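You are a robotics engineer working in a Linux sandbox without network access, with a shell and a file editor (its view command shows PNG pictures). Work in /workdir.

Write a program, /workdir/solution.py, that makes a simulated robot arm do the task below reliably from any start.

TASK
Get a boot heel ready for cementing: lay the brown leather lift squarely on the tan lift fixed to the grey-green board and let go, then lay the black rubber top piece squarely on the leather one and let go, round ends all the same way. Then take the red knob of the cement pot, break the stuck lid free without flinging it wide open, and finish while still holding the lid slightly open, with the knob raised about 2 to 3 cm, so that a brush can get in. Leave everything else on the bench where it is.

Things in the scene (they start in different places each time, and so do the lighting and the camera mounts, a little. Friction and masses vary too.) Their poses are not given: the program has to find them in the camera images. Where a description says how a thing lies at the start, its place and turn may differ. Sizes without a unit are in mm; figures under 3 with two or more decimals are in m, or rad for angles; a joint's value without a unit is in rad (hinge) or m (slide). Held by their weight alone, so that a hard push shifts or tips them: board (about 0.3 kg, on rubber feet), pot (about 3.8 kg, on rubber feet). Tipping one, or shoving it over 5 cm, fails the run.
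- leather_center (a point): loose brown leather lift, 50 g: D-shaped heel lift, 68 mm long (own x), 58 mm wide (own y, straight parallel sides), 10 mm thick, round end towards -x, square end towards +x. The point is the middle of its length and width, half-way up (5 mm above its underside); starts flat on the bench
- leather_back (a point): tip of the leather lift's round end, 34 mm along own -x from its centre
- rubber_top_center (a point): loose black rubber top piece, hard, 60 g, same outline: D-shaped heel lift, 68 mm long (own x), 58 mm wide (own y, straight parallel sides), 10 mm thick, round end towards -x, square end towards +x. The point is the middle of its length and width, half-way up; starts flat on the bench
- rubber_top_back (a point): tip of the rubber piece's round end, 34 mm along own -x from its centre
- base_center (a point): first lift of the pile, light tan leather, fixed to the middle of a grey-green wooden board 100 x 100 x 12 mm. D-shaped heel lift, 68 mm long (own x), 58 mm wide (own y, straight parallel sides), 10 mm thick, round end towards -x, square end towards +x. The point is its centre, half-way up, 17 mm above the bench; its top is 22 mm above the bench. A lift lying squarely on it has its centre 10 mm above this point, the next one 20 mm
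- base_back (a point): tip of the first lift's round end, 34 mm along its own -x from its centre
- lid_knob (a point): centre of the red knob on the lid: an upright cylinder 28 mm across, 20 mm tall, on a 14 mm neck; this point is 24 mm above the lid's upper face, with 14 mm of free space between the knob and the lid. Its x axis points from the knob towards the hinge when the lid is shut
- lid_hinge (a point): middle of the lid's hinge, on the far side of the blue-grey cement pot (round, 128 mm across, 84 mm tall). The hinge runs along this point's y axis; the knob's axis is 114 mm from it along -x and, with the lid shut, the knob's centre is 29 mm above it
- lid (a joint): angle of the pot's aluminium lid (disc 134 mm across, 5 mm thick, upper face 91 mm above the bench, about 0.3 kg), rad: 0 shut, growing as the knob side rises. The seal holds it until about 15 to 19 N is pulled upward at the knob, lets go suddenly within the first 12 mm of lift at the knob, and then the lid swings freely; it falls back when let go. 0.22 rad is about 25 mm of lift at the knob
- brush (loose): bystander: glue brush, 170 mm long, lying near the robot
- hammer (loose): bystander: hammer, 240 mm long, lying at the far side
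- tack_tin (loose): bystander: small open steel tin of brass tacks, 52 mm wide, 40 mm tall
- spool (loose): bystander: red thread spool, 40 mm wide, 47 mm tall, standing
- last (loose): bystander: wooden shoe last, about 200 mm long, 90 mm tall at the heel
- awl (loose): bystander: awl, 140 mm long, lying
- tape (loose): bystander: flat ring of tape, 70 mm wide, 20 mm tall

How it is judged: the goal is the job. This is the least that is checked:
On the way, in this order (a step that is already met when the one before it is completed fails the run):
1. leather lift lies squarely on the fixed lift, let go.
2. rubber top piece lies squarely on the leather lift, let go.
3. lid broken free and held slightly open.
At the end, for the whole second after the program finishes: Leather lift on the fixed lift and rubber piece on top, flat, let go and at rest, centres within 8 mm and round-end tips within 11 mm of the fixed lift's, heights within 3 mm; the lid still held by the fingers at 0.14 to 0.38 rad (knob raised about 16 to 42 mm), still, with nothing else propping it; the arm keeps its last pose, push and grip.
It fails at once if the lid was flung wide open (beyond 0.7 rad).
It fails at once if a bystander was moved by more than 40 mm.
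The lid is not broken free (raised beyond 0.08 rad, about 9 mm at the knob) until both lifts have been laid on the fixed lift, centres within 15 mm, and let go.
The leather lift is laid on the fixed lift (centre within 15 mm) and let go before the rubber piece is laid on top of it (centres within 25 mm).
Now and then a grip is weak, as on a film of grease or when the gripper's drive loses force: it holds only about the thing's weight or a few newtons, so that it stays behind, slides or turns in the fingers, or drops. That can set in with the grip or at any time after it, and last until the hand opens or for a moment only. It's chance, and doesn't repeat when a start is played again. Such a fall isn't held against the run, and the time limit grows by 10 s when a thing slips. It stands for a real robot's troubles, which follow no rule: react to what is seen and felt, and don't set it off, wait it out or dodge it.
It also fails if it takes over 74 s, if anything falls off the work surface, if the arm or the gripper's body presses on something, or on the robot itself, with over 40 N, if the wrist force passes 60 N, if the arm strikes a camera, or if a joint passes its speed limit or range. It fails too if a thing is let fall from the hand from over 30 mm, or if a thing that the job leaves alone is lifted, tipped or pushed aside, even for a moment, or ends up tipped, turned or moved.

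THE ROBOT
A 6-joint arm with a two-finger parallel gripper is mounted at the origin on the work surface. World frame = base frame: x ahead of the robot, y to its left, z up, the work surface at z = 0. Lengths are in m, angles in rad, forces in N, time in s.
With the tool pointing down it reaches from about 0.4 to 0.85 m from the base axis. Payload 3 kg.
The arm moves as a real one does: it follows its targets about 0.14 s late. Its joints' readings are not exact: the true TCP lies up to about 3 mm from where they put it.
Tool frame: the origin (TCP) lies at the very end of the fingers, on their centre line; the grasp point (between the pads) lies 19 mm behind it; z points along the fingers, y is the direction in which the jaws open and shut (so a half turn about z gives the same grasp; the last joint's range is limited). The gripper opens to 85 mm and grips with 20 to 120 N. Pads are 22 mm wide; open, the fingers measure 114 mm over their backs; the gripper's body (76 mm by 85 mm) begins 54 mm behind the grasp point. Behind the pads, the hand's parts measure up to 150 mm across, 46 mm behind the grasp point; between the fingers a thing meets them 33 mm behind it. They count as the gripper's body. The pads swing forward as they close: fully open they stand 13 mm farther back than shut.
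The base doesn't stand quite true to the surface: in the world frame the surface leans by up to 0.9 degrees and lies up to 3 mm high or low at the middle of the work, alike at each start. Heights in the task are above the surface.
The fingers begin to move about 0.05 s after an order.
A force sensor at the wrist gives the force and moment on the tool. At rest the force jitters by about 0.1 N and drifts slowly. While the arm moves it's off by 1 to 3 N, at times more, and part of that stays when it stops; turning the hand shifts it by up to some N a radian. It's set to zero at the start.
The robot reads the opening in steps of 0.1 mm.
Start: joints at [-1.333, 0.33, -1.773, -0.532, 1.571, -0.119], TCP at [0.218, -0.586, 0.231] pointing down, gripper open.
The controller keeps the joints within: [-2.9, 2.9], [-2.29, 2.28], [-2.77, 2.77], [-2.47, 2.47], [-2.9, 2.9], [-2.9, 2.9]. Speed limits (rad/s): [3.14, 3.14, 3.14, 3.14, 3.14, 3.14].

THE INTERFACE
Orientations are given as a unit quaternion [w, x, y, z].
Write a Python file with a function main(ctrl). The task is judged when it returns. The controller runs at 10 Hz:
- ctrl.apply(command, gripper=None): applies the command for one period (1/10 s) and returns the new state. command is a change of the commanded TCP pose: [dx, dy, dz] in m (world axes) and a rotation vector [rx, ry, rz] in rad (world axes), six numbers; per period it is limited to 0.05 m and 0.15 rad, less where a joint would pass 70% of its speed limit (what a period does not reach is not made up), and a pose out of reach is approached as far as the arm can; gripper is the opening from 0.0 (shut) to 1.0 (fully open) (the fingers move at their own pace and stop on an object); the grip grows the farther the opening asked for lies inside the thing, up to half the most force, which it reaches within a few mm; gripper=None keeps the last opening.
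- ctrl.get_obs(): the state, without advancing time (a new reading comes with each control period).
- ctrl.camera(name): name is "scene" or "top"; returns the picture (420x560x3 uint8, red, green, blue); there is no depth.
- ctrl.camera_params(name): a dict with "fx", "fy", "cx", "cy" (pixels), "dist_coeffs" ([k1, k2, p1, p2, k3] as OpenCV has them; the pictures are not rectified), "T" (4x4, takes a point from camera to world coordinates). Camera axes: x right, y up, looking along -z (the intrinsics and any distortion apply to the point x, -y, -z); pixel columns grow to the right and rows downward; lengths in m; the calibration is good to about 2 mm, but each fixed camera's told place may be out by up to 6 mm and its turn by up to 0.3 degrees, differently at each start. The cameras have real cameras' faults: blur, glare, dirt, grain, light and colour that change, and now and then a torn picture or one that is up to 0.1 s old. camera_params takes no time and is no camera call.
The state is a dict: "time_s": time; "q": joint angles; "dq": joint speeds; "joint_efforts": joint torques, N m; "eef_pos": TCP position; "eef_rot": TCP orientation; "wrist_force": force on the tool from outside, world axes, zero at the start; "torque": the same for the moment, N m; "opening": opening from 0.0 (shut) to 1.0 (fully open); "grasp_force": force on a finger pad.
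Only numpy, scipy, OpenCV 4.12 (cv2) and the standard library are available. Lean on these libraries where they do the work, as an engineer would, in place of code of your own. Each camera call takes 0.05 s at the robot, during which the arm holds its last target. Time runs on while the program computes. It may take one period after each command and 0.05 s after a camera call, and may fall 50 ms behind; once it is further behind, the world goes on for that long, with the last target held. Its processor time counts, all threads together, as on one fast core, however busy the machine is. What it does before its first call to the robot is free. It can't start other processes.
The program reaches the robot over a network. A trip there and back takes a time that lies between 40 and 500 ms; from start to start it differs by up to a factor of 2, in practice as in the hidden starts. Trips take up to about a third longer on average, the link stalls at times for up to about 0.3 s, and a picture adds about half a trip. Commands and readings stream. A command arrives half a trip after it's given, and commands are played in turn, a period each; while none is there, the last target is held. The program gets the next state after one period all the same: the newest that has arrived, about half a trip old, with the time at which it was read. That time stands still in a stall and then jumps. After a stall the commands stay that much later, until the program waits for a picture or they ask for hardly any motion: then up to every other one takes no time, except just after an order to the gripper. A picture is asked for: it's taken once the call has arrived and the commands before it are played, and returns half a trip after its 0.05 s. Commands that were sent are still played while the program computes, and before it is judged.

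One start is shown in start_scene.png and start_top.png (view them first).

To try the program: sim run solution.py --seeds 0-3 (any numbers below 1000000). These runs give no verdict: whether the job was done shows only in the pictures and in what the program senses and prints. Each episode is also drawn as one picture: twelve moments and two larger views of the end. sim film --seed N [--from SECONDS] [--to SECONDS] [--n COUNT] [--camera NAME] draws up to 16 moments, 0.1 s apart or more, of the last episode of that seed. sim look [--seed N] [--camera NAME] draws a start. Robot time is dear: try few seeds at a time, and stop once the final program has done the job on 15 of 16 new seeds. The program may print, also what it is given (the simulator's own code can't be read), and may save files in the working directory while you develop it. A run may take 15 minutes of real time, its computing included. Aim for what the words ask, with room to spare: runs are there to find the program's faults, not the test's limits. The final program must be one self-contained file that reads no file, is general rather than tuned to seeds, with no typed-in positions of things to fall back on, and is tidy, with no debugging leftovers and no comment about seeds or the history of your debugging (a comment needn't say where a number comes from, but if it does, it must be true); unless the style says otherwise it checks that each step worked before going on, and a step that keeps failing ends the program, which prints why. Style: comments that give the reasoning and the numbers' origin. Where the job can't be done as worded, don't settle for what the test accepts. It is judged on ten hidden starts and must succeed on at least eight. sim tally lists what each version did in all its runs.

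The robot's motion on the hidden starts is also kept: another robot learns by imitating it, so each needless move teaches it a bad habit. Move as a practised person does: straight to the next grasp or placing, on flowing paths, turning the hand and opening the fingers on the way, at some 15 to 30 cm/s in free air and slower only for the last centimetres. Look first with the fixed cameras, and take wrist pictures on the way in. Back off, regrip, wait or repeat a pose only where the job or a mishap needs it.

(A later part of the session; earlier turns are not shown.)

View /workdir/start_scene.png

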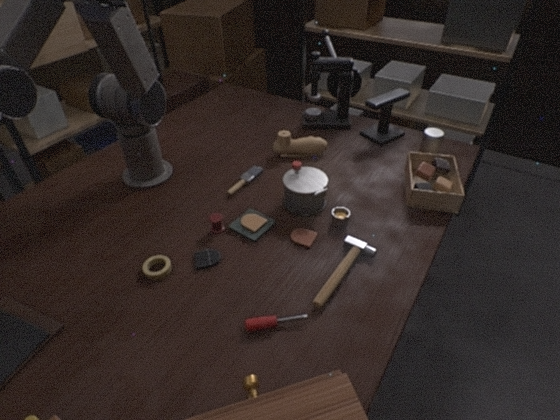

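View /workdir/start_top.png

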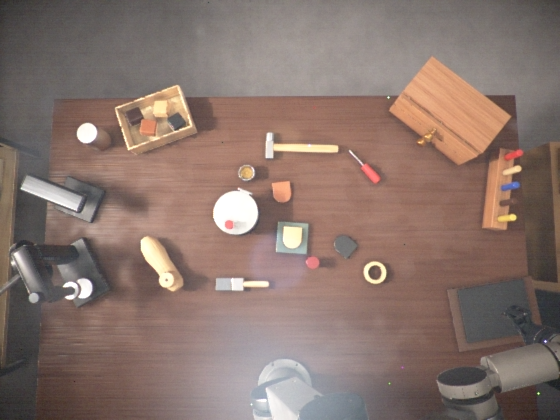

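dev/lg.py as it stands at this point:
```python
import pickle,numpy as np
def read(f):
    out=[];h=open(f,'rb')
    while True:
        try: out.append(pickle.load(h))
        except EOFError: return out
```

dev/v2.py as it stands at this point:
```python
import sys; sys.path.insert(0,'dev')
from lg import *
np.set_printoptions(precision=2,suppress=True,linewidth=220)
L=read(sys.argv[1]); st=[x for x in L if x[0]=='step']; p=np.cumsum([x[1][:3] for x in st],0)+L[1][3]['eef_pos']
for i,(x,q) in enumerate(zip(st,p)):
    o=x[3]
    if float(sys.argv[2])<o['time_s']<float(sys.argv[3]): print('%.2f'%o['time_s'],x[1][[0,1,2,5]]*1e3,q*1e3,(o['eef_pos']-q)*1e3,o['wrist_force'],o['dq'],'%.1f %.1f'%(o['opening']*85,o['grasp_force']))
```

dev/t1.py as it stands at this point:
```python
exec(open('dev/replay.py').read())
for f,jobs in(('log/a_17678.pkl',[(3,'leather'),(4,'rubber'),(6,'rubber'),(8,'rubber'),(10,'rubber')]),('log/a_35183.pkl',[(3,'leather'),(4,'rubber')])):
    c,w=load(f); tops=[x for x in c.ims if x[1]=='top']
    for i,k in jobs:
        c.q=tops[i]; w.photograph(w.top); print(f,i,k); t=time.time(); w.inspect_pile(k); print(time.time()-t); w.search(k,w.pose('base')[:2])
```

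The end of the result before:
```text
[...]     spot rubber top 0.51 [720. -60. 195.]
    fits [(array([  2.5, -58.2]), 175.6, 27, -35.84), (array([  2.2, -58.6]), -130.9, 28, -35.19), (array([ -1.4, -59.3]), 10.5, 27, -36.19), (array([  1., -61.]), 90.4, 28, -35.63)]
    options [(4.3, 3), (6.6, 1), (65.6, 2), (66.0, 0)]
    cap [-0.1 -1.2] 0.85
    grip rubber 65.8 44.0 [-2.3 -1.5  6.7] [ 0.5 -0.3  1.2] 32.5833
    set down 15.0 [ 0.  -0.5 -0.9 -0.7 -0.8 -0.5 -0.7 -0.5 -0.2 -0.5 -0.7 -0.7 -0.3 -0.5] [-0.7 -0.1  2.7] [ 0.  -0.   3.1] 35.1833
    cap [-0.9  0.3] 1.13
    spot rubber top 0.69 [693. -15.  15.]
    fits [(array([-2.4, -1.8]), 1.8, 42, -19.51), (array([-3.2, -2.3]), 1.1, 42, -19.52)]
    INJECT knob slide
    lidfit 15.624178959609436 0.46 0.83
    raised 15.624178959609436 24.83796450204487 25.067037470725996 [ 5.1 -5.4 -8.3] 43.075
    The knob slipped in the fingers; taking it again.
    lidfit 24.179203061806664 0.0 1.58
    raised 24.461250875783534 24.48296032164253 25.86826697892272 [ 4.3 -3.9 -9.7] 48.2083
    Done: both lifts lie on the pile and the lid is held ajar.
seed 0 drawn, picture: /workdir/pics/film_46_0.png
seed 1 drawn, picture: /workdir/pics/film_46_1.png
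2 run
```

```bash
cd /workdir; sim film --seed 0 --from 15.5 --to 19 --n 4 --camera scene; python3 - <<'E'
import sys; sys.path.insert(0,'/workdir/dev')
from lg import *; import cv2
rows=[]
for f,(a,b),(c,d) in(('i_35183',(195,330),(255,190)),('i_17678',(160,270),(225,280))):
    L=read(f'/workdir/log/{f}.pkl'); T=[x[2] for x in L if x[0]=='im' and x[1]=='top']; S=[x[2] for x in L if x[0]=='im' and x[1]=='scene']
    k=(4,7) if f=='i_35183' else (5,8)
    rows.append(np.hstack([T[i][a:a+60,b:b+60,::-1] for i in k]+[cv2.convertScaleAbs(S[i][c:c+60,d:d+100,::-1],alpha=1.8) for i in(2,4)]))
cv2.imwrite('/tmp/h.png',cv2.resize(np.vstack(rows),None,fx=6,fy=6,interpolation=cv2.INTER_CUBIC))
E
```

View /tmp/h.png

```text
picture: /workdir/pics/part_0_0.png
```

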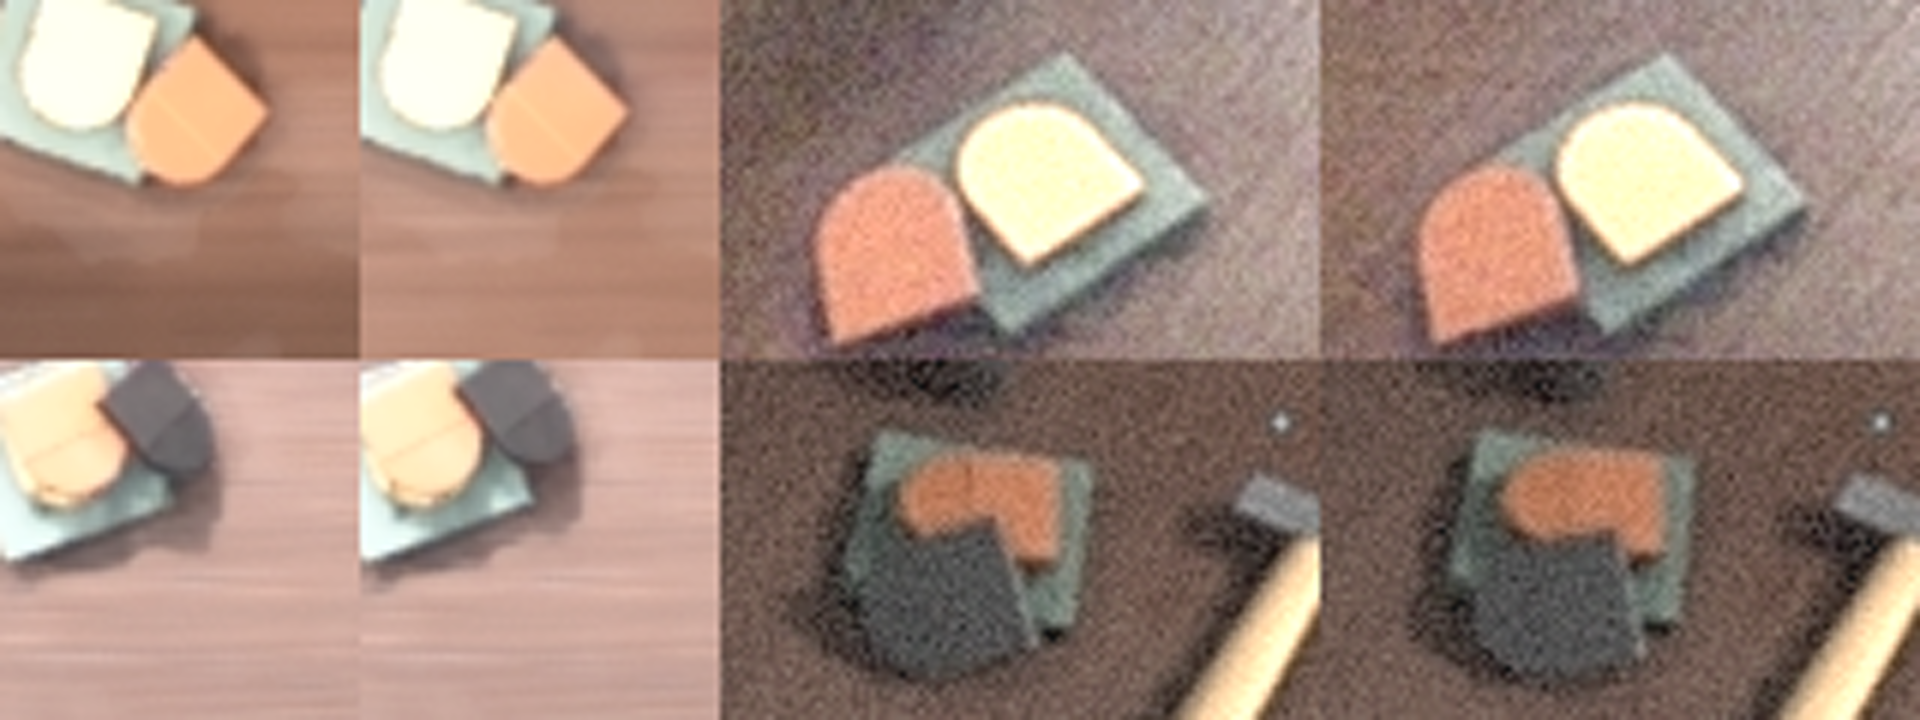

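```bash
cd /workdir; cat > dev/t8.py <<'E'
exec(open('dev/replay.py').read())
def rgb(p):
    L,a,b=cv2.split(p); g=L-a/3+b/3; return np.exp(cv2.merge([g-b,g,g+a]))
ims=[]
for f,i in(('log/i_17678.pkl',3),('log/b_17678.pkl',3),('log/c_54485.pkl',3),('log/c_28044.pkl',3)):
    c,w=load(f); tops=[x for x in c.ims if x[1]=='top']; c.q=tops[i]; first=w.top.picture.copy(); w.photograph(w.top); w.inspect_pile('leather')
    cam=w.top; u,v=cam.project(above_bench(w.pose('base')[:2],.03)).round().astype(int); r=22;z=10; col=[]
    for pic in(first,cam.picture):
        im=np.clip((rgb(pic[v-r:v+r,u-r:u+r])-20-100)*255/155,0,255).astype('u1'); im=cv2.resize(im,None,fx=z,fy=z,interpolation=cv2.INTER_CUBIC)
        for k,h,cl in(('base',.022,(255,0,0)),('leather',.032,(0,160,0)))[:1+(pic is not first)]:
            q=cam.project(above_bench(placed(LIFT,w.seen[k].pose_in(cam)),h)); cv2.polylines(im,[((q-[u-r,v-r]+.5)*z).astype('i4')],True,cl)
        col.append(im)
    ims.append(np.vstack(col))
cv2.imwrite('/tmp/h.png',np.hstack(ims))
E
python3 dev/t8.py; python3 dev/v2.py log/i_17678.pkl 7.3 9.4
```

View /tmp/h.png

```text
    spot leather top 0.76 [696.  -9.  15.]
    fits [(array([-0.7, -2.3]), 1.2, 32, -19.83), (array([-1.2, -2.4]), 1.5, 32, -19.84)]
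    spot leather top 0.78 [693.  -6.  15.]
    fits [(array([-1.3,  0.8]), -0.0, 32, -21.5), (array([-2.7,  0.7]), -0.5, 32, -21.73)]
    spot leather top 0.6 [ 480. -171.  345.]
    fits [(array([-2.9,  2.8]), -0.3, 32, -20.14), (array([-3. ,  2.8]), -0.2, 32, -20.14)]
    spot leather top 0.52 [ 471. -294.  120.]
    fits [(array([ 0.3, -1.3]), 4.9, 32, -17.31), (array([ 7.1, -3.2]), 100.9, 32, -16.58)]
7.35 [  1.6    1.44 -12.89   5.39] [710.26 -11.34  45.38] [ -7.39 -14.75  24.23] [-0.02  1.74  0.58] [ 0.12  0.32  0.31  0.    0.   -0.15] 57.1 9.1
7.44 [  0.     0.   -10.31   0.  ] [710.26 -11.34  35.07] [-3.87 -9.63 23.28] [ 0.3   2.61 -0.25] [ 0.06  0.31  0.14 -0.05  0.   -0.07] 57.1 9.1
7.55 [ 0.    0.   -5.16  0.  ] [710.26 -11.34  29.91] [-1.55 -6.34 15.61] [ 0.15  1.23 -0.61] [ 0.04  0.25  0.05 -0.21 -0.   -0.02] 57.1 9.1
7.64 [ 0.    0.   -1.29  0.  ] [710.26 -11.34  28.62] [-0.86 -4.12  8.42] [ 0.01  1.63 -0.68] [ 0.03  0.17  0.02 -0.14 -0.   -0.01] 57.1 9.1
7.75 [ 0.   0.  -1.3  0. ] [710.26 -11.34  27.32] [-0.49 -2.35  4.3 ] [ 0.21  1.28 -0.11] [ 0.02  0.07  0.01 -0.07 -0.   -0.  ] 57.1 9.1
7.85 [ 0.   0.  -1.3  0. ] [710.26 -11.34  26.02] [-0.21 -1.3   3.38] [-0.01  2.12 -0.5 ] [ 0.01  0.04  0.01 -0.04  0.   -0.  ] 57.1 9.1
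7.95 [ 0.   0.  -1.3  0. ] [710.26 -11.34  24.72] [-0.05 -0.75  3.14] [ 0.62  1.67 -0.19] [ 0.01  0.03  0.   -0.03  0.   -0.  ] 57.1 9.1
8.05 [ 0.   0.  -1.3  0. ] [710.26 -11.34  23.42] [-0.04 -0.46  2.97] [ 0.07  2.   -0.48] [ 0.    0.03  0.   -0.03  0.   -0.  ] 57.1 9.1
8.15 [ 0.   0.  -1.3  0. ] [710.26 -11.34  22.12] [ 0.   -0.3   2.95] [ 0.45  1.76 -0.19] [ 0.    0.03  0.   -0.03 -0.    0.  ] 57.1 9.1
8.25 [ 0.   0.  -0.5  0. ] [710.26 -11.34  21.62] [-0.03 -0.25  2.06] [-0.02  1.98 -0.49] [ 0.    0.03  0.   -0.02 -0.    0.  ] 57.1 9.1
8.34 [ 0.   0.  -0.5  0. ] [710.26 -11.34  21.12] [-0.06 -0.24  1.62] [ 0.35  1.54 -0.46] [ 0.    0.02  0.   -0.01 -0.    0.  ] 57.1 9.1
8.45 [ 0.   0.  -0.5  0. ] [710.26 -11.34  20.62] [-0.04 -0.22  1.43] [ 0.33  1.85 -0.57] [-0.    0.01  0.   -0.01  0.   -0.  ] 57.1 9.1
8.54 [ 0.   0.  -0.5  0. ] [710.26 -11.34  20.12] [-0.01 -0.23  1.49] [ 0.1   1.91 -0.48] [-0.    0.01  0.   -0.01  0.   -0.  ] 57.1 9.1
8.65 [ 0.   0.  -0.5  0. ] [710.26 -11.34  19.62] [ 0.   -0.23  1.46] [ 0.07  1.85 -0.39] [-0.    0.01  0.   -0.01  0.    0.  ] 57.1 9.1
8.75 [ 0.   0.  -0.5  0. ] [710.26 -11.34  19.12] [ 0.   -0.24  1.45] [ 0.39  1.88 -0.06] [ 0.    0.01  0.   -0.01  0.    0.  ] 57.1 8.9
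8.84 [ 0.   0.  -0.5  0. ] [710.26 -11.34  18.62] [ 0.12 -0.23  1.65] [-0.07  2.48  1.27] [ 0.    0.01  0.   -0.01 -0.   -0.  ] 57.1 9.3
8.95 [ 0.   0.  -0.5  0. ] [710.26 -11.34  18.12] [ 0.07 -0.24  1.54] [-0.08  2.36  0.99] [ 0.    0.01  0.   -0.01 -0.   -0.  ] 57.1 9.2
9.05 [0. 0. 0. 0.] [710.26 -11.34  18.12] [ 0.53 -0.31  1.58] [ 1.13  1.85 -0.36] [-0.    0.01 -0.   -0.01 -0.   -0.  ] 55.6 38.1
9.14 [0. 0. 0. 0.] [710.26 -11.34  18.12] [ 0.34 -0.27  0.99] [0.3  1.88 0.17] [-0.    0.01  0.   -0.   -0.   -0.  ] 68.0 0.0
9.25 [0.   0.   1.58 0.  ] [710.26 -11.34  19.7 ] [ 0.26 -0.26 -0.8 ] [0.39 1.71 0.15] [ 0. -0.  0. -0. -0. -0.] 76.0 0.0
9.35 [0.   0.   6.32 0.  ] [710.26 -11.34  26.02] [ 0.27 -0.26 -7.1 ] [0.27 1.68 0.19] [ 0. -0. -0. -0. -0. -0.] 76.0 0.0
```

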